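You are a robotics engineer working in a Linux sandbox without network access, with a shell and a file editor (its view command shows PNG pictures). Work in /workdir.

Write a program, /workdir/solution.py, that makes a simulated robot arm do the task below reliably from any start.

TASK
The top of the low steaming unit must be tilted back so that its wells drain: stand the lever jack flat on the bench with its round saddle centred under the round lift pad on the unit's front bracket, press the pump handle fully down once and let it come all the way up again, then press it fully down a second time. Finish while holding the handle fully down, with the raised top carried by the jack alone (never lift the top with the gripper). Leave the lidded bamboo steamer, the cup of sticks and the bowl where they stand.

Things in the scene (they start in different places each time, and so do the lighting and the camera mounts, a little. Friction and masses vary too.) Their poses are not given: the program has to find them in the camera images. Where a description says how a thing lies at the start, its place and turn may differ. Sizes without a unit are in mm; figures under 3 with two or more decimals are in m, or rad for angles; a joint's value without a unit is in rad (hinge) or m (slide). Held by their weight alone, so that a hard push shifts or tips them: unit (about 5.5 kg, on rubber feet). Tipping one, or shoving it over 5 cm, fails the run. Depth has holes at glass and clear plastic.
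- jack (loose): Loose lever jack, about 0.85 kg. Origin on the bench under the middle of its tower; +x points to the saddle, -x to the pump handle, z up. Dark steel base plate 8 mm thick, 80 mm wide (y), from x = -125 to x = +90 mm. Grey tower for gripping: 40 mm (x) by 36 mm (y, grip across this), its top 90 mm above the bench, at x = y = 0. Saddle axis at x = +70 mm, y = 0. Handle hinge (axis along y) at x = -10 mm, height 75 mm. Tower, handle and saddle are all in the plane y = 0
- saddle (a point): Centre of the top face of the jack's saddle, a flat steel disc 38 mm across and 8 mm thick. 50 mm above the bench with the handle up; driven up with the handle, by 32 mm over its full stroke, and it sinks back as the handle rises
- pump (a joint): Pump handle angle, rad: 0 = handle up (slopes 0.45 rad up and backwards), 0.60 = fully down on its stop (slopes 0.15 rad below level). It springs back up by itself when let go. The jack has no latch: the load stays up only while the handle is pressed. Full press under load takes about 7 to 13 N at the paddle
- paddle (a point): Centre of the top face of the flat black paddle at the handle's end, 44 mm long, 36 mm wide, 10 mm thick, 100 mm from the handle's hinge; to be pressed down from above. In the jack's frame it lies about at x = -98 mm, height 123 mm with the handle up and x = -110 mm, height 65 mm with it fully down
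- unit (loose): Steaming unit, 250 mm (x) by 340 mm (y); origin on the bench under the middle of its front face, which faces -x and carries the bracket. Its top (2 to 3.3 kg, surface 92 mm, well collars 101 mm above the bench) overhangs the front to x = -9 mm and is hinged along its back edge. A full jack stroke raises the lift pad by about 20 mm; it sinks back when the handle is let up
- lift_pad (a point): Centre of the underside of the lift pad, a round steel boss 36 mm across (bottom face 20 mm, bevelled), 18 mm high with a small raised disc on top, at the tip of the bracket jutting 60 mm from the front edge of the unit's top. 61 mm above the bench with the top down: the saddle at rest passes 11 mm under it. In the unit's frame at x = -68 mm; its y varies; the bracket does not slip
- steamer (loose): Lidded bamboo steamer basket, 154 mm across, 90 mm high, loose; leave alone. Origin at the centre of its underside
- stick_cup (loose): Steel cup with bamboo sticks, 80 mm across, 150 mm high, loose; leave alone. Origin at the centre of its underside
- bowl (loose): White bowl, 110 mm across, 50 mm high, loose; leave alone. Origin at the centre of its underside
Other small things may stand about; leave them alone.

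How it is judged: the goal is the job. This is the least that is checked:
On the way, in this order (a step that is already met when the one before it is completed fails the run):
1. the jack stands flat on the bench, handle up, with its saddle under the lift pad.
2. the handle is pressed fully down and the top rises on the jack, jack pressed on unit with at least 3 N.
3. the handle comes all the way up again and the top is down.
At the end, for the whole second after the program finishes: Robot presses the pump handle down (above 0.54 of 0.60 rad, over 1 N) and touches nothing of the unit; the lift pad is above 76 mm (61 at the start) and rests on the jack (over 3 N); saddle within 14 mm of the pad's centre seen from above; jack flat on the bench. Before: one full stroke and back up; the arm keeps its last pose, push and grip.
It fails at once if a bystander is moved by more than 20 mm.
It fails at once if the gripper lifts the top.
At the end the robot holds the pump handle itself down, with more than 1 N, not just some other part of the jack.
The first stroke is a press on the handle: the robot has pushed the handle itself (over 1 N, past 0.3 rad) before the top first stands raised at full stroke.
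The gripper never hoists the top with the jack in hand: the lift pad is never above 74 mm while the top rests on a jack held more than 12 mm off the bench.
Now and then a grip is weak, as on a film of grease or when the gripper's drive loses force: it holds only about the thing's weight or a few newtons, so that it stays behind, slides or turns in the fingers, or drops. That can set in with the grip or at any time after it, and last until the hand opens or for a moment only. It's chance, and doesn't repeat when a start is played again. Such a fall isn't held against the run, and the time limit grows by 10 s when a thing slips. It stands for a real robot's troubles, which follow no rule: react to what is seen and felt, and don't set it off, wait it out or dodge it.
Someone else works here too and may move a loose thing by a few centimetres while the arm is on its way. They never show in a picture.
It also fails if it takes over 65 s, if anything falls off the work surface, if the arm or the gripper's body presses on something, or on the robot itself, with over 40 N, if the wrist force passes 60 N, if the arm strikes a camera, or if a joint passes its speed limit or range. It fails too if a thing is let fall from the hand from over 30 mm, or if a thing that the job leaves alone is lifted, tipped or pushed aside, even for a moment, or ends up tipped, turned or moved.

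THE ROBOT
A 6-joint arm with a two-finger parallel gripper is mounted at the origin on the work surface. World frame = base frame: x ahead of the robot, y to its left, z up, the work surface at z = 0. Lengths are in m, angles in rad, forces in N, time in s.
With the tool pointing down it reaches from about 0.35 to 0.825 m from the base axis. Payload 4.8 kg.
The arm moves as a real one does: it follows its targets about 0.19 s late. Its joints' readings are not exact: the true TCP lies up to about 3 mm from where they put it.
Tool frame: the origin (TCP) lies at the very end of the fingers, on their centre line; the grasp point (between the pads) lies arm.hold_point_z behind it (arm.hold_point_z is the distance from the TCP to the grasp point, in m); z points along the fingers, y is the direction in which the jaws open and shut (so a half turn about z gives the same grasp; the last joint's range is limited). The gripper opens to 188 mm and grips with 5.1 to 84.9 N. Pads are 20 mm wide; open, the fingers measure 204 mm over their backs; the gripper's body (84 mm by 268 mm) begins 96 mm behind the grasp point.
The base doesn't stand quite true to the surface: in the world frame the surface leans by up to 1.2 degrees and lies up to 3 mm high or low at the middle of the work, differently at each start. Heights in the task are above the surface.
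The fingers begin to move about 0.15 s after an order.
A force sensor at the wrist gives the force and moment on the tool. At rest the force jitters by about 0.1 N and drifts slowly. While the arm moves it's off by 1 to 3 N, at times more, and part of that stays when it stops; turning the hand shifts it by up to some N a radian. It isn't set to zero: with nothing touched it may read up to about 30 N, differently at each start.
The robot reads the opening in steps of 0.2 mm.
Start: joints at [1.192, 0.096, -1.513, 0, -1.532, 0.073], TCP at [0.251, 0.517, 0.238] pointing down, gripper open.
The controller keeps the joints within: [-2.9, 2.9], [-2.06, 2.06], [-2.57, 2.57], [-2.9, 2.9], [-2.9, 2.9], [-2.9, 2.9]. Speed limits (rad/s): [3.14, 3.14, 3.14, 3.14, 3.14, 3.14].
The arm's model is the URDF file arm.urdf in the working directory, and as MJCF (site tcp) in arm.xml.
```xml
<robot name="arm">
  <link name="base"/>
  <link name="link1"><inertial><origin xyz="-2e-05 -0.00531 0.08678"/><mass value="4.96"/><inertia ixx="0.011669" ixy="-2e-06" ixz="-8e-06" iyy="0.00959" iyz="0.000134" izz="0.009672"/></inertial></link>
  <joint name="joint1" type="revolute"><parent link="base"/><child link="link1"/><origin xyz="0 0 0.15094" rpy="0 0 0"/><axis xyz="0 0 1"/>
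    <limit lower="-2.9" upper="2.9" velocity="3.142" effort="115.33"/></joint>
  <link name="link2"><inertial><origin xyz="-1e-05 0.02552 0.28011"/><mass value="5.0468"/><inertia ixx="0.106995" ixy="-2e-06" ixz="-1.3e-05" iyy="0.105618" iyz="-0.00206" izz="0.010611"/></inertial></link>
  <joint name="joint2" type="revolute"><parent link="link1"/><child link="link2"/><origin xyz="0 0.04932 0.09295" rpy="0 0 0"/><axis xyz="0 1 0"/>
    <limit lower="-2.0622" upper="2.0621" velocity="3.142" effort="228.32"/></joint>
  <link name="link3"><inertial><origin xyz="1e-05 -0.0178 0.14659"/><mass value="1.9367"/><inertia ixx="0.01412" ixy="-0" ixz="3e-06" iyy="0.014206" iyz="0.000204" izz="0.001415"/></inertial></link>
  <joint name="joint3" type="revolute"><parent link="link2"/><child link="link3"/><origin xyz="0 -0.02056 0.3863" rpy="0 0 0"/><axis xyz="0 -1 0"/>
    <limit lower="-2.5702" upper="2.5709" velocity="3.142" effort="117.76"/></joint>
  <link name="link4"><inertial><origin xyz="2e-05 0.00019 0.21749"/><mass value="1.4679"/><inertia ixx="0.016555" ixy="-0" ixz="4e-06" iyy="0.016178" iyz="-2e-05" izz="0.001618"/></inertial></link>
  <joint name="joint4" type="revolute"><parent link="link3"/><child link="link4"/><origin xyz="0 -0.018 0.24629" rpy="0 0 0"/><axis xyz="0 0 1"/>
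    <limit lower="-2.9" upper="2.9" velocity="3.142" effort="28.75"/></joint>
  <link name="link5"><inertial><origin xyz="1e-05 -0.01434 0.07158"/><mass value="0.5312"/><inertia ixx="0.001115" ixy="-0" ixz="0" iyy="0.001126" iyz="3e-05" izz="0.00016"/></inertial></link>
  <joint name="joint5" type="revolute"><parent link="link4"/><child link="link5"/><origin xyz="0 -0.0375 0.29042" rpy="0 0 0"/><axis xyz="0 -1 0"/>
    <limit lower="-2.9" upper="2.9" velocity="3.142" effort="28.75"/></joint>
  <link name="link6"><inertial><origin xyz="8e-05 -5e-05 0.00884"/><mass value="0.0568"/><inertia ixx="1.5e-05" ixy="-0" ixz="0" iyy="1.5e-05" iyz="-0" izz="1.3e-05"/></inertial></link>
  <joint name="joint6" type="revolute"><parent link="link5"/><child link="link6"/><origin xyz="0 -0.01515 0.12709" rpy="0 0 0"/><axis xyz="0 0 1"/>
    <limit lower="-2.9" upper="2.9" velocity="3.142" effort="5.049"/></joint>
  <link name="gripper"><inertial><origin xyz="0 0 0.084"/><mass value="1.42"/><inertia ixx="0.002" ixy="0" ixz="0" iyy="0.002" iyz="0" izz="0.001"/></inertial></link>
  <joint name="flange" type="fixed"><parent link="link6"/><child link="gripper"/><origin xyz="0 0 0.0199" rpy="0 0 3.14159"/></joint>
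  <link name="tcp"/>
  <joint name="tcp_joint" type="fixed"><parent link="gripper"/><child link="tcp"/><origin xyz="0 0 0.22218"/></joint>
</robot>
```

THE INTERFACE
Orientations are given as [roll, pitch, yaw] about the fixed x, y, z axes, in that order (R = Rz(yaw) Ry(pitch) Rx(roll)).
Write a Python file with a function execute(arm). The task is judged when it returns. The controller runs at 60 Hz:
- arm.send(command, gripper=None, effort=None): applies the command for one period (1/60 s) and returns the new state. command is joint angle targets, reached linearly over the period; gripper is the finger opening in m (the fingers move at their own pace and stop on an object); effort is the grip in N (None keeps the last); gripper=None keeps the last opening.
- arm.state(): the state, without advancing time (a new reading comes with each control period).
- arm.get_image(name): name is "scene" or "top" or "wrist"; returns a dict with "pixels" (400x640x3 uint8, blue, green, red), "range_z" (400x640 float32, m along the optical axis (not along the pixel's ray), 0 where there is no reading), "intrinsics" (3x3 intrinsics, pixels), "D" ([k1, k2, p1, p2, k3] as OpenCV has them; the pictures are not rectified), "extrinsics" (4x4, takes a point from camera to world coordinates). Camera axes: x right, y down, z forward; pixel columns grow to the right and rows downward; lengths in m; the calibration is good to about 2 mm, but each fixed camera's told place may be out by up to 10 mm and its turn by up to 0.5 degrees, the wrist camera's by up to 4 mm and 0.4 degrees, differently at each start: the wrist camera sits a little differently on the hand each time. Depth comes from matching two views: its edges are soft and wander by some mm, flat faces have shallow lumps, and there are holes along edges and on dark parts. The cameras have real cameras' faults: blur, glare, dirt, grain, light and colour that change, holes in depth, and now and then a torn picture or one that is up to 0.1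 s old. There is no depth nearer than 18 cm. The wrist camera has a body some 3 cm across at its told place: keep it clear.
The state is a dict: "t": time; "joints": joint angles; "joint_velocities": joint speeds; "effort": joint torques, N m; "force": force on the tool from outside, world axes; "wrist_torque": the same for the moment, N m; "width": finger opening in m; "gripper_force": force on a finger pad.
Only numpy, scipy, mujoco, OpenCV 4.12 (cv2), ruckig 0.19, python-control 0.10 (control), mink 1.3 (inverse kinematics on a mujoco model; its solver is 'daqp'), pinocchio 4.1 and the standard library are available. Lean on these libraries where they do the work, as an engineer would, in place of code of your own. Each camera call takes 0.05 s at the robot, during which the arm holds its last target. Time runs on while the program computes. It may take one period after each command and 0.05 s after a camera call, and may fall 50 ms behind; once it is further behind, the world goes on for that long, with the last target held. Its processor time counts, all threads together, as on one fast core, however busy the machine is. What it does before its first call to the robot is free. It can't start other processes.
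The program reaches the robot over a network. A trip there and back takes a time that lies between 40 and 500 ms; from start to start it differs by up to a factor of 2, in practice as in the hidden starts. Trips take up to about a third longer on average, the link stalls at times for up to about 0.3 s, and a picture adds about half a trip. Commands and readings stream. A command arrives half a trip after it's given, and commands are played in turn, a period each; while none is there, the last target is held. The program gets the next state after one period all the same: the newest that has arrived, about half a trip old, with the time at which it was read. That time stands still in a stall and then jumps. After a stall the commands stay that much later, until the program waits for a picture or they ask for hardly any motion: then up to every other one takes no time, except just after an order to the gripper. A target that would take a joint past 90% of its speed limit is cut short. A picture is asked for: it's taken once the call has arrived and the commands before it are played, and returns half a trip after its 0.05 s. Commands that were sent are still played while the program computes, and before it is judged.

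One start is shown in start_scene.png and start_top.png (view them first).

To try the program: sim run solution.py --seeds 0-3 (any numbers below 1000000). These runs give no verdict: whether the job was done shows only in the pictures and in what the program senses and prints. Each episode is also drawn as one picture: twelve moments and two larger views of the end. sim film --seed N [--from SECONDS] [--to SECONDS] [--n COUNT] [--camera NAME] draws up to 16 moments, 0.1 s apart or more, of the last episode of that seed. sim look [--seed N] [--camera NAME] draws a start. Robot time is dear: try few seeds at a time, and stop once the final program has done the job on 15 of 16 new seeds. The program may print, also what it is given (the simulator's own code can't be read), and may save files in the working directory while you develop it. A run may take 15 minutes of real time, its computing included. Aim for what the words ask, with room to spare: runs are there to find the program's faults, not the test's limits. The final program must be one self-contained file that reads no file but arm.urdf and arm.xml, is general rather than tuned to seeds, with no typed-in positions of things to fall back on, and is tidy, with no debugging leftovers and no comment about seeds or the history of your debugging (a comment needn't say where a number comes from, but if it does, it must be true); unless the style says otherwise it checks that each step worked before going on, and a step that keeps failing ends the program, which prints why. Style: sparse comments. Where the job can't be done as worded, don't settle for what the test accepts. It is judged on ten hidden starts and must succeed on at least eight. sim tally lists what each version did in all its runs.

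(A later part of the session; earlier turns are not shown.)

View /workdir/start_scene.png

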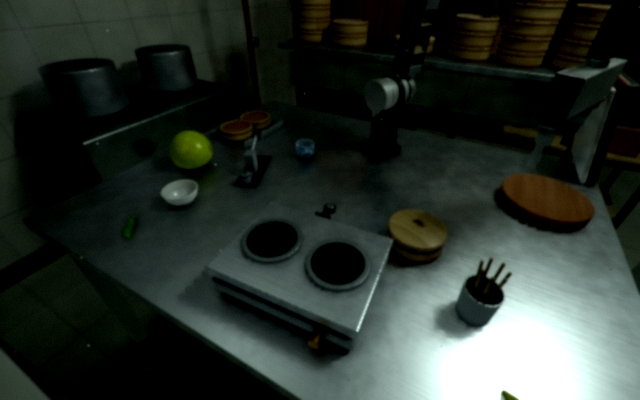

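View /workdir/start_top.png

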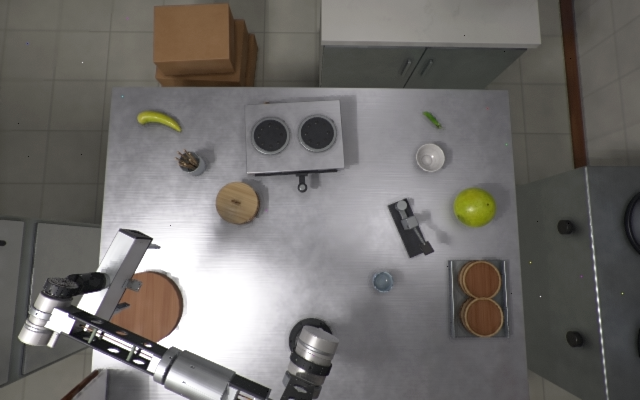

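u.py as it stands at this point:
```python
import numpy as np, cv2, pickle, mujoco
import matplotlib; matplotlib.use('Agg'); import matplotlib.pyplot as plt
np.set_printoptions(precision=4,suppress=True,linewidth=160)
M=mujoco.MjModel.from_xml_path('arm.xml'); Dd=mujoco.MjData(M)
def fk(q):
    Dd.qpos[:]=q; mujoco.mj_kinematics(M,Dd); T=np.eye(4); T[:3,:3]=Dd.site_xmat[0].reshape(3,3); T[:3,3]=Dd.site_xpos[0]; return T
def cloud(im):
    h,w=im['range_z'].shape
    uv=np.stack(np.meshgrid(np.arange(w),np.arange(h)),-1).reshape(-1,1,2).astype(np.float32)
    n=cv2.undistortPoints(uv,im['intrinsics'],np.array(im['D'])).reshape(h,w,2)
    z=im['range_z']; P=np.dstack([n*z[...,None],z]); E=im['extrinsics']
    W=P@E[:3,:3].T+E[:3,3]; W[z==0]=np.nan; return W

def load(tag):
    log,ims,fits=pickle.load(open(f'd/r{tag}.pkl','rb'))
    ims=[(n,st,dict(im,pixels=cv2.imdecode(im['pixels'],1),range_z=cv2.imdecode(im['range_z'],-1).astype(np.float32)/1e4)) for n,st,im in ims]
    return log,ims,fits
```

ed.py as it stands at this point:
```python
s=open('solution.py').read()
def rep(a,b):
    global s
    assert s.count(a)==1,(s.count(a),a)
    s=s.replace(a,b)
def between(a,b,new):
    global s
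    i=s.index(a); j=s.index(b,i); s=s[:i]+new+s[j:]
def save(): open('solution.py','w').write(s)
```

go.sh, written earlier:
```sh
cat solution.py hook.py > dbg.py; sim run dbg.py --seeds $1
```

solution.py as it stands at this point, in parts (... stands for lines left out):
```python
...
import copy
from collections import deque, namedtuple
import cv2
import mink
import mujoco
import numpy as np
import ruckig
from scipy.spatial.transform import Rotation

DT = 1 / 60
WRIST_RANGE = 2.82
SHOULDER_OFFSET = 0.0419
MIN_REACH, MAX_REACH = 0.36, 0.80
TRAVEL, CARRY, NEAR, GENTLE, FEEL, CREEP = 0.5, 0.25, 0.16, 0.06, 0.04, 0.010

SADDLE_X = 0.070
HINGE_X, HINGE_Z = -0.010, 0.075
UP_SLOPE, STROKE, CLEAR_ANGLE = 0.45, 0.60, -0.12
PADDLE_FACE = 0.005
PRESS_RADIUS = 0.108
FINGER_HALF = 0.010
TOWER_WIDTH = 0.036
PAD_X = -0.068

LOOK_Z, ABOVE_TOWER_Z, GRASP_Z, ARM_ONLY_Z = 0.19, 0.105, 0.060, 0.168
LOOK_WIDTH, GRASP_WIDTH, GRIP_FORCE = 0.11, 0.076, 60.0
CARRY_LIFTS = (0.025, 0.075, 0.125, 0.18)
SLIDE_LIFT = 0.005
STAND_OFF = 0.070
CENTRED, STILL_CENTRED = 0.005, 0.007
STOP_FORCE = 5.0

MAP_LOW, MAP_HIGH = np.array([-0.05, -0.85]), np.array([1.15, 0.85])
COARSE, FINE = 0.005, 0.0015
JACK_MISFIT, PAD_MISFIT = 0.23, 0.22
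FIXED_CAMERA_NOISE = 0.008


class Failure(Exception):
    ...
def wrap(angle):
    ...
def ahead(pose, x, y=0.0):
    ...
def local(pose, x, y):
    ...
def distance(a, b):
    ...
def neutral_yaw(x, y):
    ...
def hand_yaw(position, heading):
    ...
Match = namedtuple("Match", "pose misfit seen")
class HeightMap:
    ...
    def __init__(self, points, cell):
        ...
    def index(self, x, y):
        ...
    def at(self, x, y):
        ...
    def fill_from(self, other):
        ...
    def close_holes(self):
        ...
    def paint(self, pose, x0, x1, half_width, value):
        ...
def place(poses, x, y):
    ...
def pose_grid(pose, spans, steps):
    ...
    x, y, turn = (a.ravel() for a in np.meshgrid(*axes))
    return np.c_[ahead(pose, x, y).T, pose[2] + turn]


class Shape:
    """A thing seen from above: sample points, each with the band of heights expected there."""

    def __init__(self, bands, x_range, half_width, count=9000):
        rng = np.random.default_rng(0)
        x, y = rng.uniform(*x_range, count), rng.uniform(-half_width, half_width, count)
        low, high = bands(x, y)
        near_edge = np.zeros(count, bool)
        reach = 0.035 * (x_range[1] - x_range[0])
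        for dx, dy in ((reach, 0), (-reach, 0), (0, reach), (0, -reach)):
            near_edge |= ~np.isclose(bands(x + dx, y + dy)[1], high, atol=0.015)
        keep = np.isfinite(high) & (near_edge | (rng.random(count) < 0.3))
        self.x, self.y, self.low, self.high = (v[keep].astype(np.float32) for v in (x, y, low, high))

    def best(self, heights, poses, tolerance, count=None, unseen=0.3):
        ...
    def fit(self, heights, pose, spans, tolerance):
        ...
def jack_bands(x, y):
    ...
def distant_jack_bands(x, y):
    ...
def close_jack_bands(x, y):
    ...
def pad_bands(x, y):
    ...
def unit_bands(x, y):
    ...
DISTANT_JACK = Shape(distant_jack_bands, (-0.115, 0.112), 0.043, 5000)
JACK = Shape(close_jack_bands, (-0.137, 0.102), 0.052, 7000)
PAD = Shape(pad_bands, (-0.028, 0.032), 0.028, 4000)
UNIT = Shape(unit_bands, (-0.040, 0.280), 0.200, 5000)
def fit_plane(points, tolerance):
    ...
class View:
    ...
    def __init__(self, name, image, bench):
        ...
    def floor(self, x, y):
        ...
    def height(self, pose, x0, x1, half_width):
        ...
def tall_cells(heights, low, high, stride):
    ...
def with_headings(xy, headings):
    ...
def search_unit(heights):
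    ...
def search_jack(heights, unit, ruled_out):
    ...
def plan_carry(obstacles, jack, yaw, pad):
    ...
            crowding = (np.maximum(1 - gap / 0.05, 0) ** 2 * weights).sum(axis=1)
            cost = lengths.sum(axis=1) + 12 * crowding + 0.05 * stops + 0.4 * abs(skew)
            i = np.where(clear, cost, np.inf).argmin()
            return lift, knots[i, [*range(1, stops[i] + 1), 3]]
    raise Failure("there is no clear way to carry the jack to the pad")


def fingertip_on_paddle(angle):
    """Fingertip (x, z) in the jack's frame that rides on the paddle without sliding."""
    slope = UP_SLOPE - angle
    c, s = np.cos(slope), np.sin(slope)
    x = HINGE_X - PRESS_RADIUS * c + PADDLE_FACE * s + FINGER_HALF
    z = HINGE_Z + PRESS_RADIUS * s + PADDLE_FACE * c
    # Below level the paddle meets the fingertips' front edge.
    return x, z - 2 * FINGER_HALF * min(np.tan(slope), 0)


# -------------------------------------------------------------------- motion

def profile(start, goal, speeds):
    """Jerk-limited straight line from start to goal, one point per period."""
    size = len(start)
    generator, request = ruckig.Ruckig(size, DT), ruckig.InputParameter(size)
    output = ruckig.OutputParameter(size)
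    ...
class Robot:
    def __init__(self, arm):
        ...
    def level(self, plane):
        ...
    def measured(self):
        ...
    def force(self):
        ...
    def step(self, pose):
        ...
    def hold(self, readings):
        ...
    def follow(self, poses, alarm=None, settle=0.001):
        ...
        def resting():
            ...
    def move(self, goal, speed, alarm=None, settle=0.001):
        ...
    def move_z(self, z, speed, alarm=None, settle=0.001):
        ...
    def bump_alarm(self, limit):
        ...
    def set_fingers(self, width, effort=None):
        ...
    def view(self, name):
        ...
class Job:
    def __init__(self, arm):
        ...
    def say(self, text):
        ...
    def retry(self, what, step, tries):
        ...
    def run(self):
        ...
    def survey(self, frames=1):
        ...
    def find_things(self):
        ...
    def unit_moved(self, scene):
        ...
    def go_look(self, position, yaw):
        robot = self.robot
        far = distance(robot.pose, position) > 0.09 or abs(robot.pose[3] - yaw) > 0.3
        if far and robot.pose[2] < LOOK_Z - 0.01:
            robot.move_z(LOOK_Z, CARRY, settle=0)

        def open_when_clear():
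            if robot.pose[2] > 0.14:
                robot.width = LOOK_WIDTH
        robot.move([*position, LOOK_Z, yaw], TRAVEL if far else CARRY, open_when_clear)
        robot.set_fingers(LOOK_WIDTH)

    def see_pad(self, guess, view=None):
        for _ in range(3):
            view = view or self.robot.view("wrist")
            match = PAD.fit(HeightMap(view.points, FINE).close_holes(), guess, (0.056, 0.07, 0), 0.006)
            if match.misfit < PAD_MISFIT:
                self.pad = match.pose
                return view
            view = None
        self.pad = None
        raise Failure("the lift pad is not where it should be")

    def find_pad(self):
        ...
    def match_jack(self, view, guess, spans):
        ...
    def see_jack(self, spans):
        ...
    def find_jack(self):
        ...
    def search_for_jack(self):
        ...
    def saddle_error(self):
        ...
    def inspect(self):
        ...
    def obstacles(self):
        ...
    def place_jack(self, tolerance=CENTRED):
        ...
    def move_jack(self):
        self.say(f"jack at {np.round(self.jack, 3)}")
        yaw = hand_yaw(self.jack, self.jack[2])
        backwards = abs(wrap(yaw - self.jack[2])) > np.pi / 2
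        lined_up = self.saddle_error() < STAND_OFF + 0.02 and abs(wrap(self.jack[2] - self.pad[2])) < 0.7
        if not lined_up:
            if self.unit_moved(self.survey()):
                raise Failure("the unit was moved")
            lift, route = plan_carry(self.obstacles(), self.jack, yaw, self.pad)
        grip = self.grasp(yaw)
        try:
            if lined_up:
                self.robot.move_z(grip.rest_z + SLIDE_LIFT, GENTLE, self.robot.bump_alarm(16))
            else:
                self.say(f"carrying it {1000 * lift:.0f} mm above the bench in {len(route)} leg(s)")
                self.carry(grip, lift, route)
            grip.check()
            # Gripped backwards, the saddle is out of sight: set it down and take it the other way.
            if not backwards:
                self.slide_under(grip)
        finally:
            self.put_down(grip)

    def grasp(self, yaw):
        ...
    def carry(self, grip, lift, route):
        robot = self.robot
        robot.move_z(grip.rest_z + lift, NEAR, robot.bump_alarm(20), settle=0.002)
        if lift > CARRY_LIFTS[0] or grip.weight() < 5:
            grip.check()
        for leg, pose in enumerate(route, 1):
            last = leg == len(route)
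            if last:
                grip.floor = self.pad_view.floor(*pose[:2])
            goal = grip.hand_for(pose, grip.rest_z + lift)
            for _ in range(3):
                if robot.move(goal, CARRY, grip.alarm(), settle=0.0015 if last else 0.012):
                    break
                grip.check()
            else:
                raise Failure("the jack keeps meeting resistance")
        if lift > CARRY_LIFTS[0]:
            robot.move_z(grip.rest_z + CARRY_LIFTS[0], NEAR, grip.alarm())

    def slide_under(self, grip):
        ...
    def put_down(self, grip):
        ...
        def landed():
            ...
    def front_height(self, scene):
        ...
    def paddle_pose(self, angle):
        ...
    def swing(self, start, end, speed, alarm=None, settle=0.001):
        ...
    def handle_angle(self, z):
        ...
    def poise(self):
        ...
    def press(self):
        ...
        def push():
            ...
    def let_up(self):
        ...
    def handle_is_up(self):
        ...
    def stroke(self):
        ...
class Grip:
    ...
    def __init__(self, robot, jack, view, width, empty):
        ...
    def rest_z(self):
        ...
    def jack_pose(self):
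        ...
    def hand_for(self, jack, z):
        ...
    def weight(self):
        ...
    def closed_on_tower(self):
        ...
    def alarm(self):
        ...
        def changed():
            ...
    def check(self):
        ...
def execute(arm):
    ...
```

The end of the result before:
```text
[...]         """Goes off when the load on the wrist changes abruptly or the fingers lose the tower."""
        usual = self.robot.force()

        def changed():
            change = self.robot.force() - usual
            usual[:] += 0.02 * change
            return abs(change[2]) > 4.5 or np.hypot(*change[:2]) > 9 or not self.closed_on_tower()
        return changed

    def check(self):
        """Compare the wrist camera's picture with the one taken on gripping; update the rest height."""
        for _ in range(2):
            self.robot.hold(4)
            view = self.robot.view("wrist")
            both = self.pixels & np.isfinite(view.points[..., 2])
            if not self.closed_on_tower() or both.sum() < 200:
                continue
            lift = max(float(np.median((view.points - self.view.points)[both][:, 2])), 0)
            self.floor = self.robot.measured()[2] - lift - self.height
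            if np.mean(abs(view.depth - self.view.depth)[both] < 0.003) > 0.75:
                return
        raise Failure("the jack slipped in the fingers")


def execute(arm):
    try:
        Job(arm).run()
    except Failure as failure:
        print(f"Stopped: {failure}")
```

```bash
cd /workdir; cat > off10.py <<'E'
from u import *
import solution as S, glob
f,a=plt.subplots(4,2,figsize=(22,16));a=a.ravel()
for k,fn in enumerate(sorted(glob.glob('d/r*.pkl'))[:8]):
    log,ims,fits=load(fn[3:-4])
    pr=[(fits[i-1],fits[i]) for i in range(len(fits)) if fits[i][1]=='P' and fits[i-1][1]=='J' and fits[i][0]>10]
    J=[p[0][2][0] for p in pr];Pd=[p[1][2][0] for p in pr]
    print(fn,[np.round(np.array(S.local(np.r_[p[:2],j[2]],*S.ahead(j,.07)))*1e3,1) for j,p in zip(J,Pd)],'jack moved',np.round(np.array(S.local(J[0],*J[-1][:2]))*1e3,1),round(J[-1][2]-J[0][2],3))
    t0,t1=pr[0][0][0]+1.5,pr[-1][0][0]-.5;L=[l for l in log if t0<l[2]['t']<t1];t=[s['t'] for q,g,s in L]
    F=np.array([s['force'] for q,g,s in L]);F-=np.median(F[10:25],0);h=J[0][2]
    a[k].plot(t,F[:,0]*np.cos(h)+F[:,1]*np.sin(h),t,F[:,1]*np.cos(h)-F[:,0]*np.sin(h),t,F[:,2])
    P=np.array([fk(s['joints'])[:3,3] for q,g,s in L]);x=S.local(J[0],P[:,0],P[:,1])[0]
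    a[k].plot(t,(x+.1)*1e3,'k',t,P[:,2]*100,'m');a[k].grid();a[k].set_ylim(-15,25);a[k].set_title(fn)
plt.tight_layout(); plt.savefig('m.png',dpi=82)
E
python off10.py
```

View /workdir/m.png

```text
d/r00112.pkl [array([ 0.9, -0.8]), array([ 3.4, -0.1])] jack moved [2.6 0.4] 0.004
d/r01141.pkl [array([1.2, 0.3]), array([ 0.6, -0.5])] jack moved [-0.  -0.4] -0.004
d/r01173.pkl [array([-0.8, -0.2]), array([ 1.5, -0.2])] jack moved [1.2 0.5] -0.008
d/r01447.pkl [array([ 1.4, -2.2]), array([ 1.4, -0.2])] jack moved [0.4 0. ] 0.022
d/r01822.pkl [array([-0.5,  0.6]), array([ 1.9, -1.1])] jack moved [1.3 0.7] -0.019
d/r02147.pkl [array([ 1. , -1.3]), array([ 1.5, -2.6])] jack moved [ 0.9 -0.5] -0.007
d/r02700.pkl [array([ 1.4, -0.5]), array([1.2, 0.4])] jack moved [0.  0.4] 0.0
d/r03260.pkl [array([ 3.5, -1.6]), array([ 3.2, -1.2])] jack moved [-0.2 -0.4] 0.002
```

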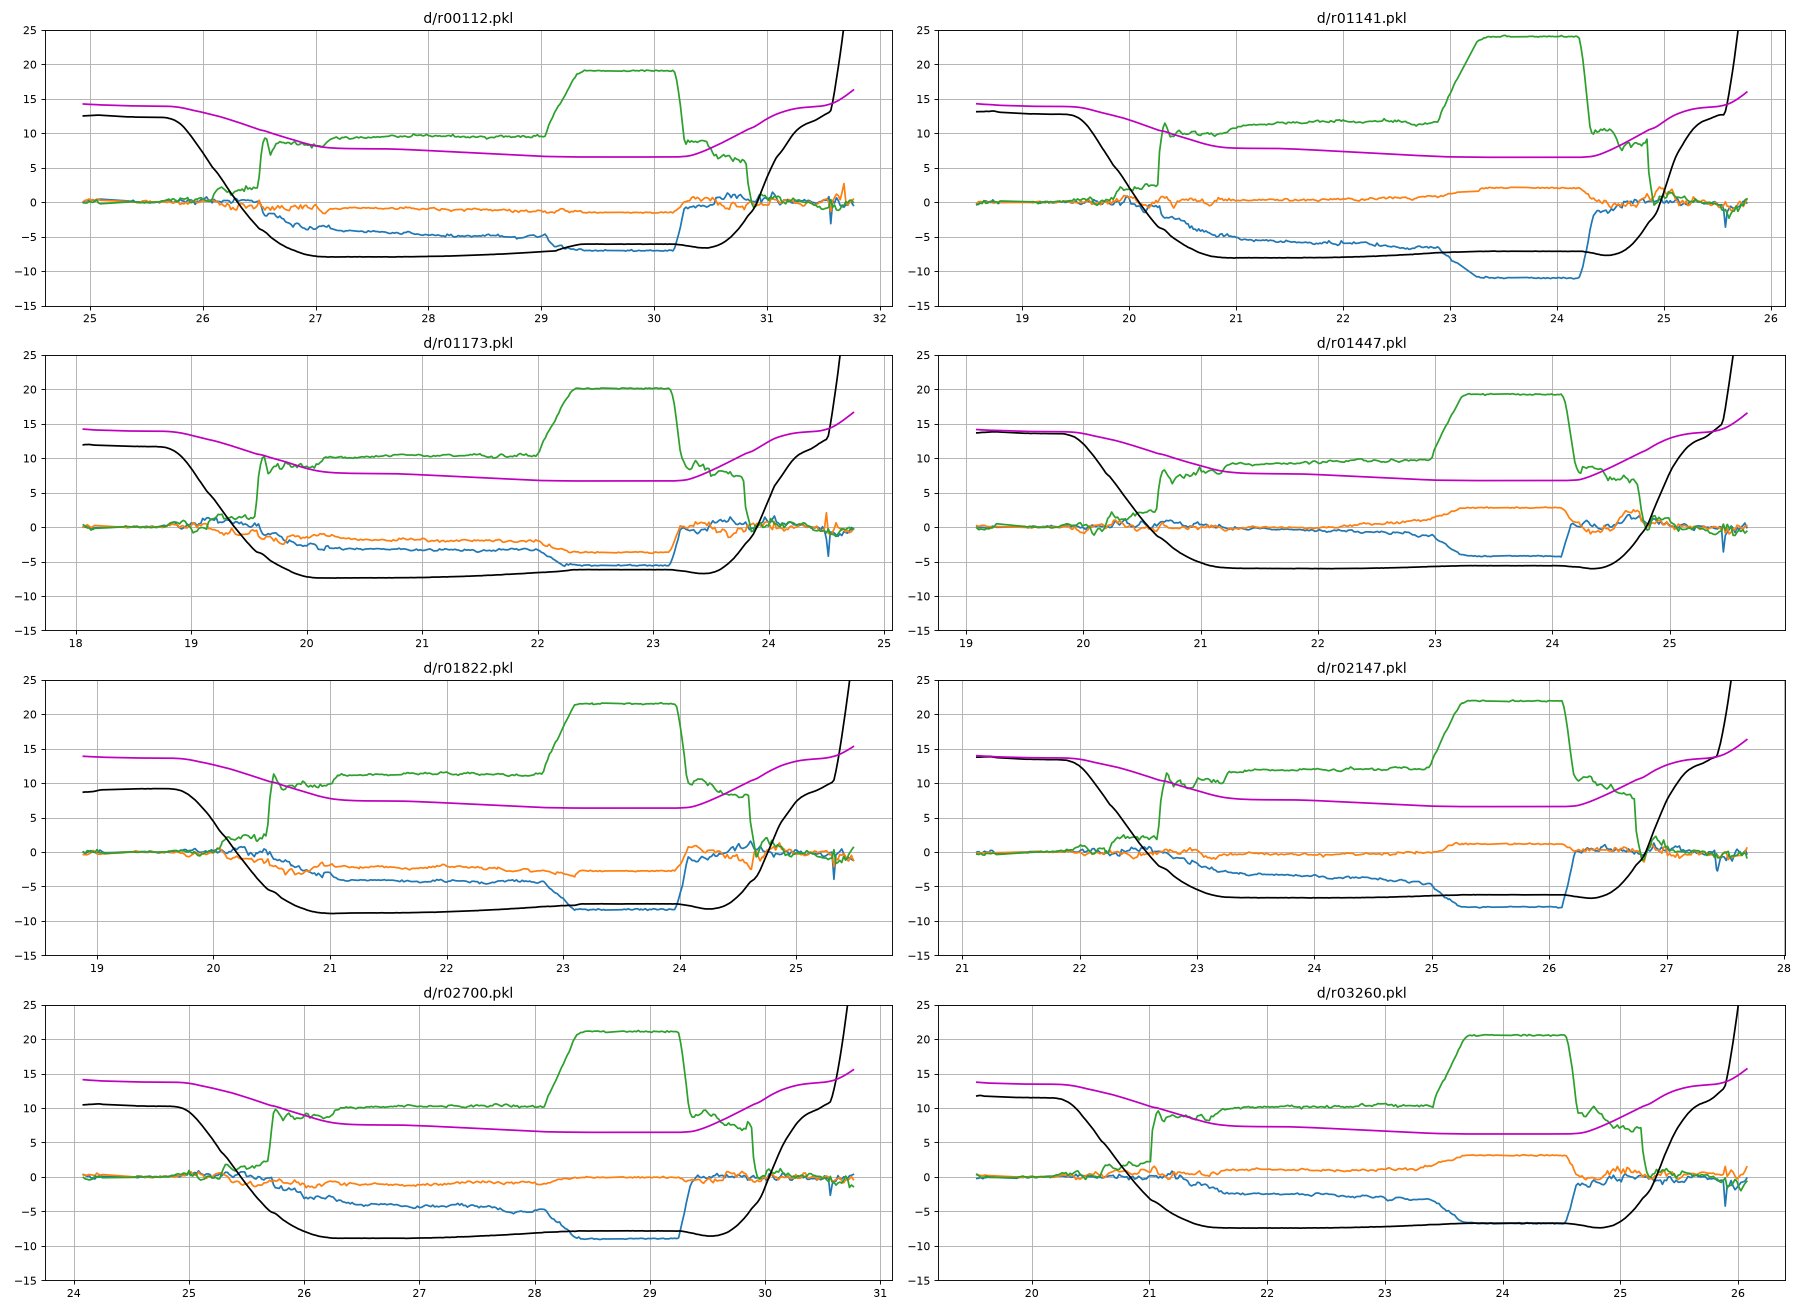

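```bash
cd /workdir; python - <<'E'
from ed import *
between("def fingertip_on_paddle","# -------------------------------------------------------------------- motion",'''def fingertip_on_paddle(angle):
    """Fingertip target (x, z) in the jack's frame that rides on the paddle without dragging it."""
    slope = UP_SLOPE - angle
    z = HINGE_Z + PRESS_RADIUS * np.sin(slope) + PADDLE_FACE * np.cos(slope)
    # Below level the paddle meets the fingertips' front edge.
    z -= 2 * FINGER_HALF * min(np.tan(slope), 0)
    # The arm gives under load, so the handle trails the target's height.
    slope += HANDLE_TRAIL
    return HINGE_X - PRESS_RADIUS * np.cos(slope) + PADDLE_FACE * np.sin(slope) + FINGER_HALF, z


''')
rep("PRESS_RADIUS = 0.108\n","PRESS_RADIUS = 0.108\nHANDLE_TRAIL = 0.07\n")
between("        far = distance(robot.pose, position)","    def see_pad",'''        way, turn = distance(robot.pose, position), abs(robot.pose[3] - yaw)
        far = way > 0.09 or turn > 0.3
        if robot.pose[2] < LOOK_Z - 0.01 and (far or (robot.pose[2] < 0.12 and way > 0.035)):
            robot.move_z(LOOK_Z, CARRY, settle=0)
        if robot.pose[2] > 0.12:
            robot.width = LOOK_WIDTH
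        robot.move([*position, LOOK_Z, yaw], TRAVEL if far else CARRY)
        robot.set_fingers(LOOK_WIDTH)

''')
rep('''        if not lined_up:
            if self.unit_moved''','''        lift, route = SLIDE_LIFT, []
        if not lined_up:
            if self.unit_moved''')
between("            if lined_up:\n                self.robot.move_z","            grip.check()\n            # Gripped",'''            self.say(f"carrying it {1000 * lift:.0f} mm above the bench")
            self.carry(grip, lift, route)
''')
rep('''        robot.move_z(grip.rest_z + lift, NEAR, robot.bump_alarm(20), settle=0.002)
''','''        if not robot.move_z(grip.rest_z + lift, NEAR, robot.bump_alarm(20), settle=0.002):
            raise Failure("the jack is caught on something")
''')
rep("def __init__(self, bands, x_range, half_width, count=9000)","def __init__(self, bands, x_range, half_width, count)")
rep("DT = 1 / 60\n","DT = 1 / 60\n\n# Arm, and speeds of the hand\n")
rep("SADDLE_X = 0.070\n","# Jack and unit\nSADDLE_X = 0.070\n")
rep("LOOK_Z, ABOVE_TOWER_Z,","# Working heights, openings, tolerances and forces\nLOOK_Z, ABOVE_TOWER_Z,")
rep("MAP_LOW, MAP_HIGH =","# Height maps\nMAP_LOW, MAP_HIGH =")
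save()
E
rm d/r*; sh go.sh 8; sh go.sh 15; python off10.py
```

View /workdir/m.png

```text
seed 8: ran (37.36 s, 0.79 s of it while the program computed)
  peaks (forces smoothed over 0.04 s; joint_speed as a share of its limit): {'wrist_N': 20.68, 'joint_speed': 0.38}; upsets: ['jack was moved 16 mm at 4.9 s']
  printed:
    tag 00112
      2.7 s  lift pad at [ 0.575  0.01  -0.121]
      4.1 s  jack at [ 0.454 -0.26  -0.653]
      5.8 s  placing the jack: the jack was moved
      7.5 s  jack at [ 0.463 -0.246 -0.655]
     11.7 s  carrying it 25 mm above the bench
     21.4 s  saddle 1.4 mm from the pad's centre
            sag 2023 0.2
     27.9 s  handle on its stop near 0.63 rad, load 9.3 N, push 19.3 N, top's front up 14 mm
     30.3 s  saddle 1.9 mm from the pad's centre
            sag 2018 0.6
     35.9 s  handle on its stop near 0.63 rad, load 10.3 N, push 20.3 N, top's front up 14 mm
     35.9 s  done: holding the handle down with the top raised
    misfit max {'J': 0.113, 'P': 0.104, 'U': 0.152, 'D': 0.009} seen min {'J': 0.35, 'P': 1.0}
seed 8 drawn, picture: /workdir/pics/film_24_8.png
1 run
seed 15: ran (53.28 s, 0.82 s of it while the program computed)
  peaks (forces smoothed over 0.04 s; joint_speed as a share of its limit): {'wrist_N': 22.51, 'joint_speed': 0.78}
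  printed:
    tag 00888
      2.7 s  lift pad at [ 0.593  0.138 -0.472]
      5.0 s  jack at [ 0.462 -0.309  1.76 ]
      9.2 s  carrying it 25 mm above the bench
     15.4 s  placing the jack: the jack slipped in the fingers
     17.1 s  jack at [0.453 0.133 0.013]
     21.0 s  carrying it 5 mm above the bench
     23.6 s  placing the jack: the jack slipped in the fingers
     25.6 s  jack at [0.454 0.139 0.004]
     29.6 s  carrying it 5 mm above the bench
     36.7 s  saddle 4.3 mm from the pad's centre
            sag 1609 0.4
     43.5 s  handle on its stop near 0.66 rad, load 8.9 N, push 19.6 N, top's front up 15 mm
     46.0 s  saddle 5.1 mm from the pad's centre
            sag 1635 0.6
     51.8 s  handle on its stop near 0.66 rad, load 10.3 N, push 21.2 N, top's front up 15 mm
     51.8 s  done: holding the handle down with the top raised
    misfit max {'J': 0.113, 'P': 0.082, 'U': 0.142, 'D': 0.014} seen min {'J': 0.34, 'P': 1.0}
seed 15 drawn, picture: /workdir/pics/film_25_15.png
1 run
d/r00112.pkl [array([ 1.4, -0.2]), array([ 1.4, -1.4])] jack moved [ 0.4 -0.5] -0.011
d/r00888.pkl [array([ 3.8, -2. ]), array([ 4.8, -1.8])] jack moved [ 0.4 -0. ] 0.0
```

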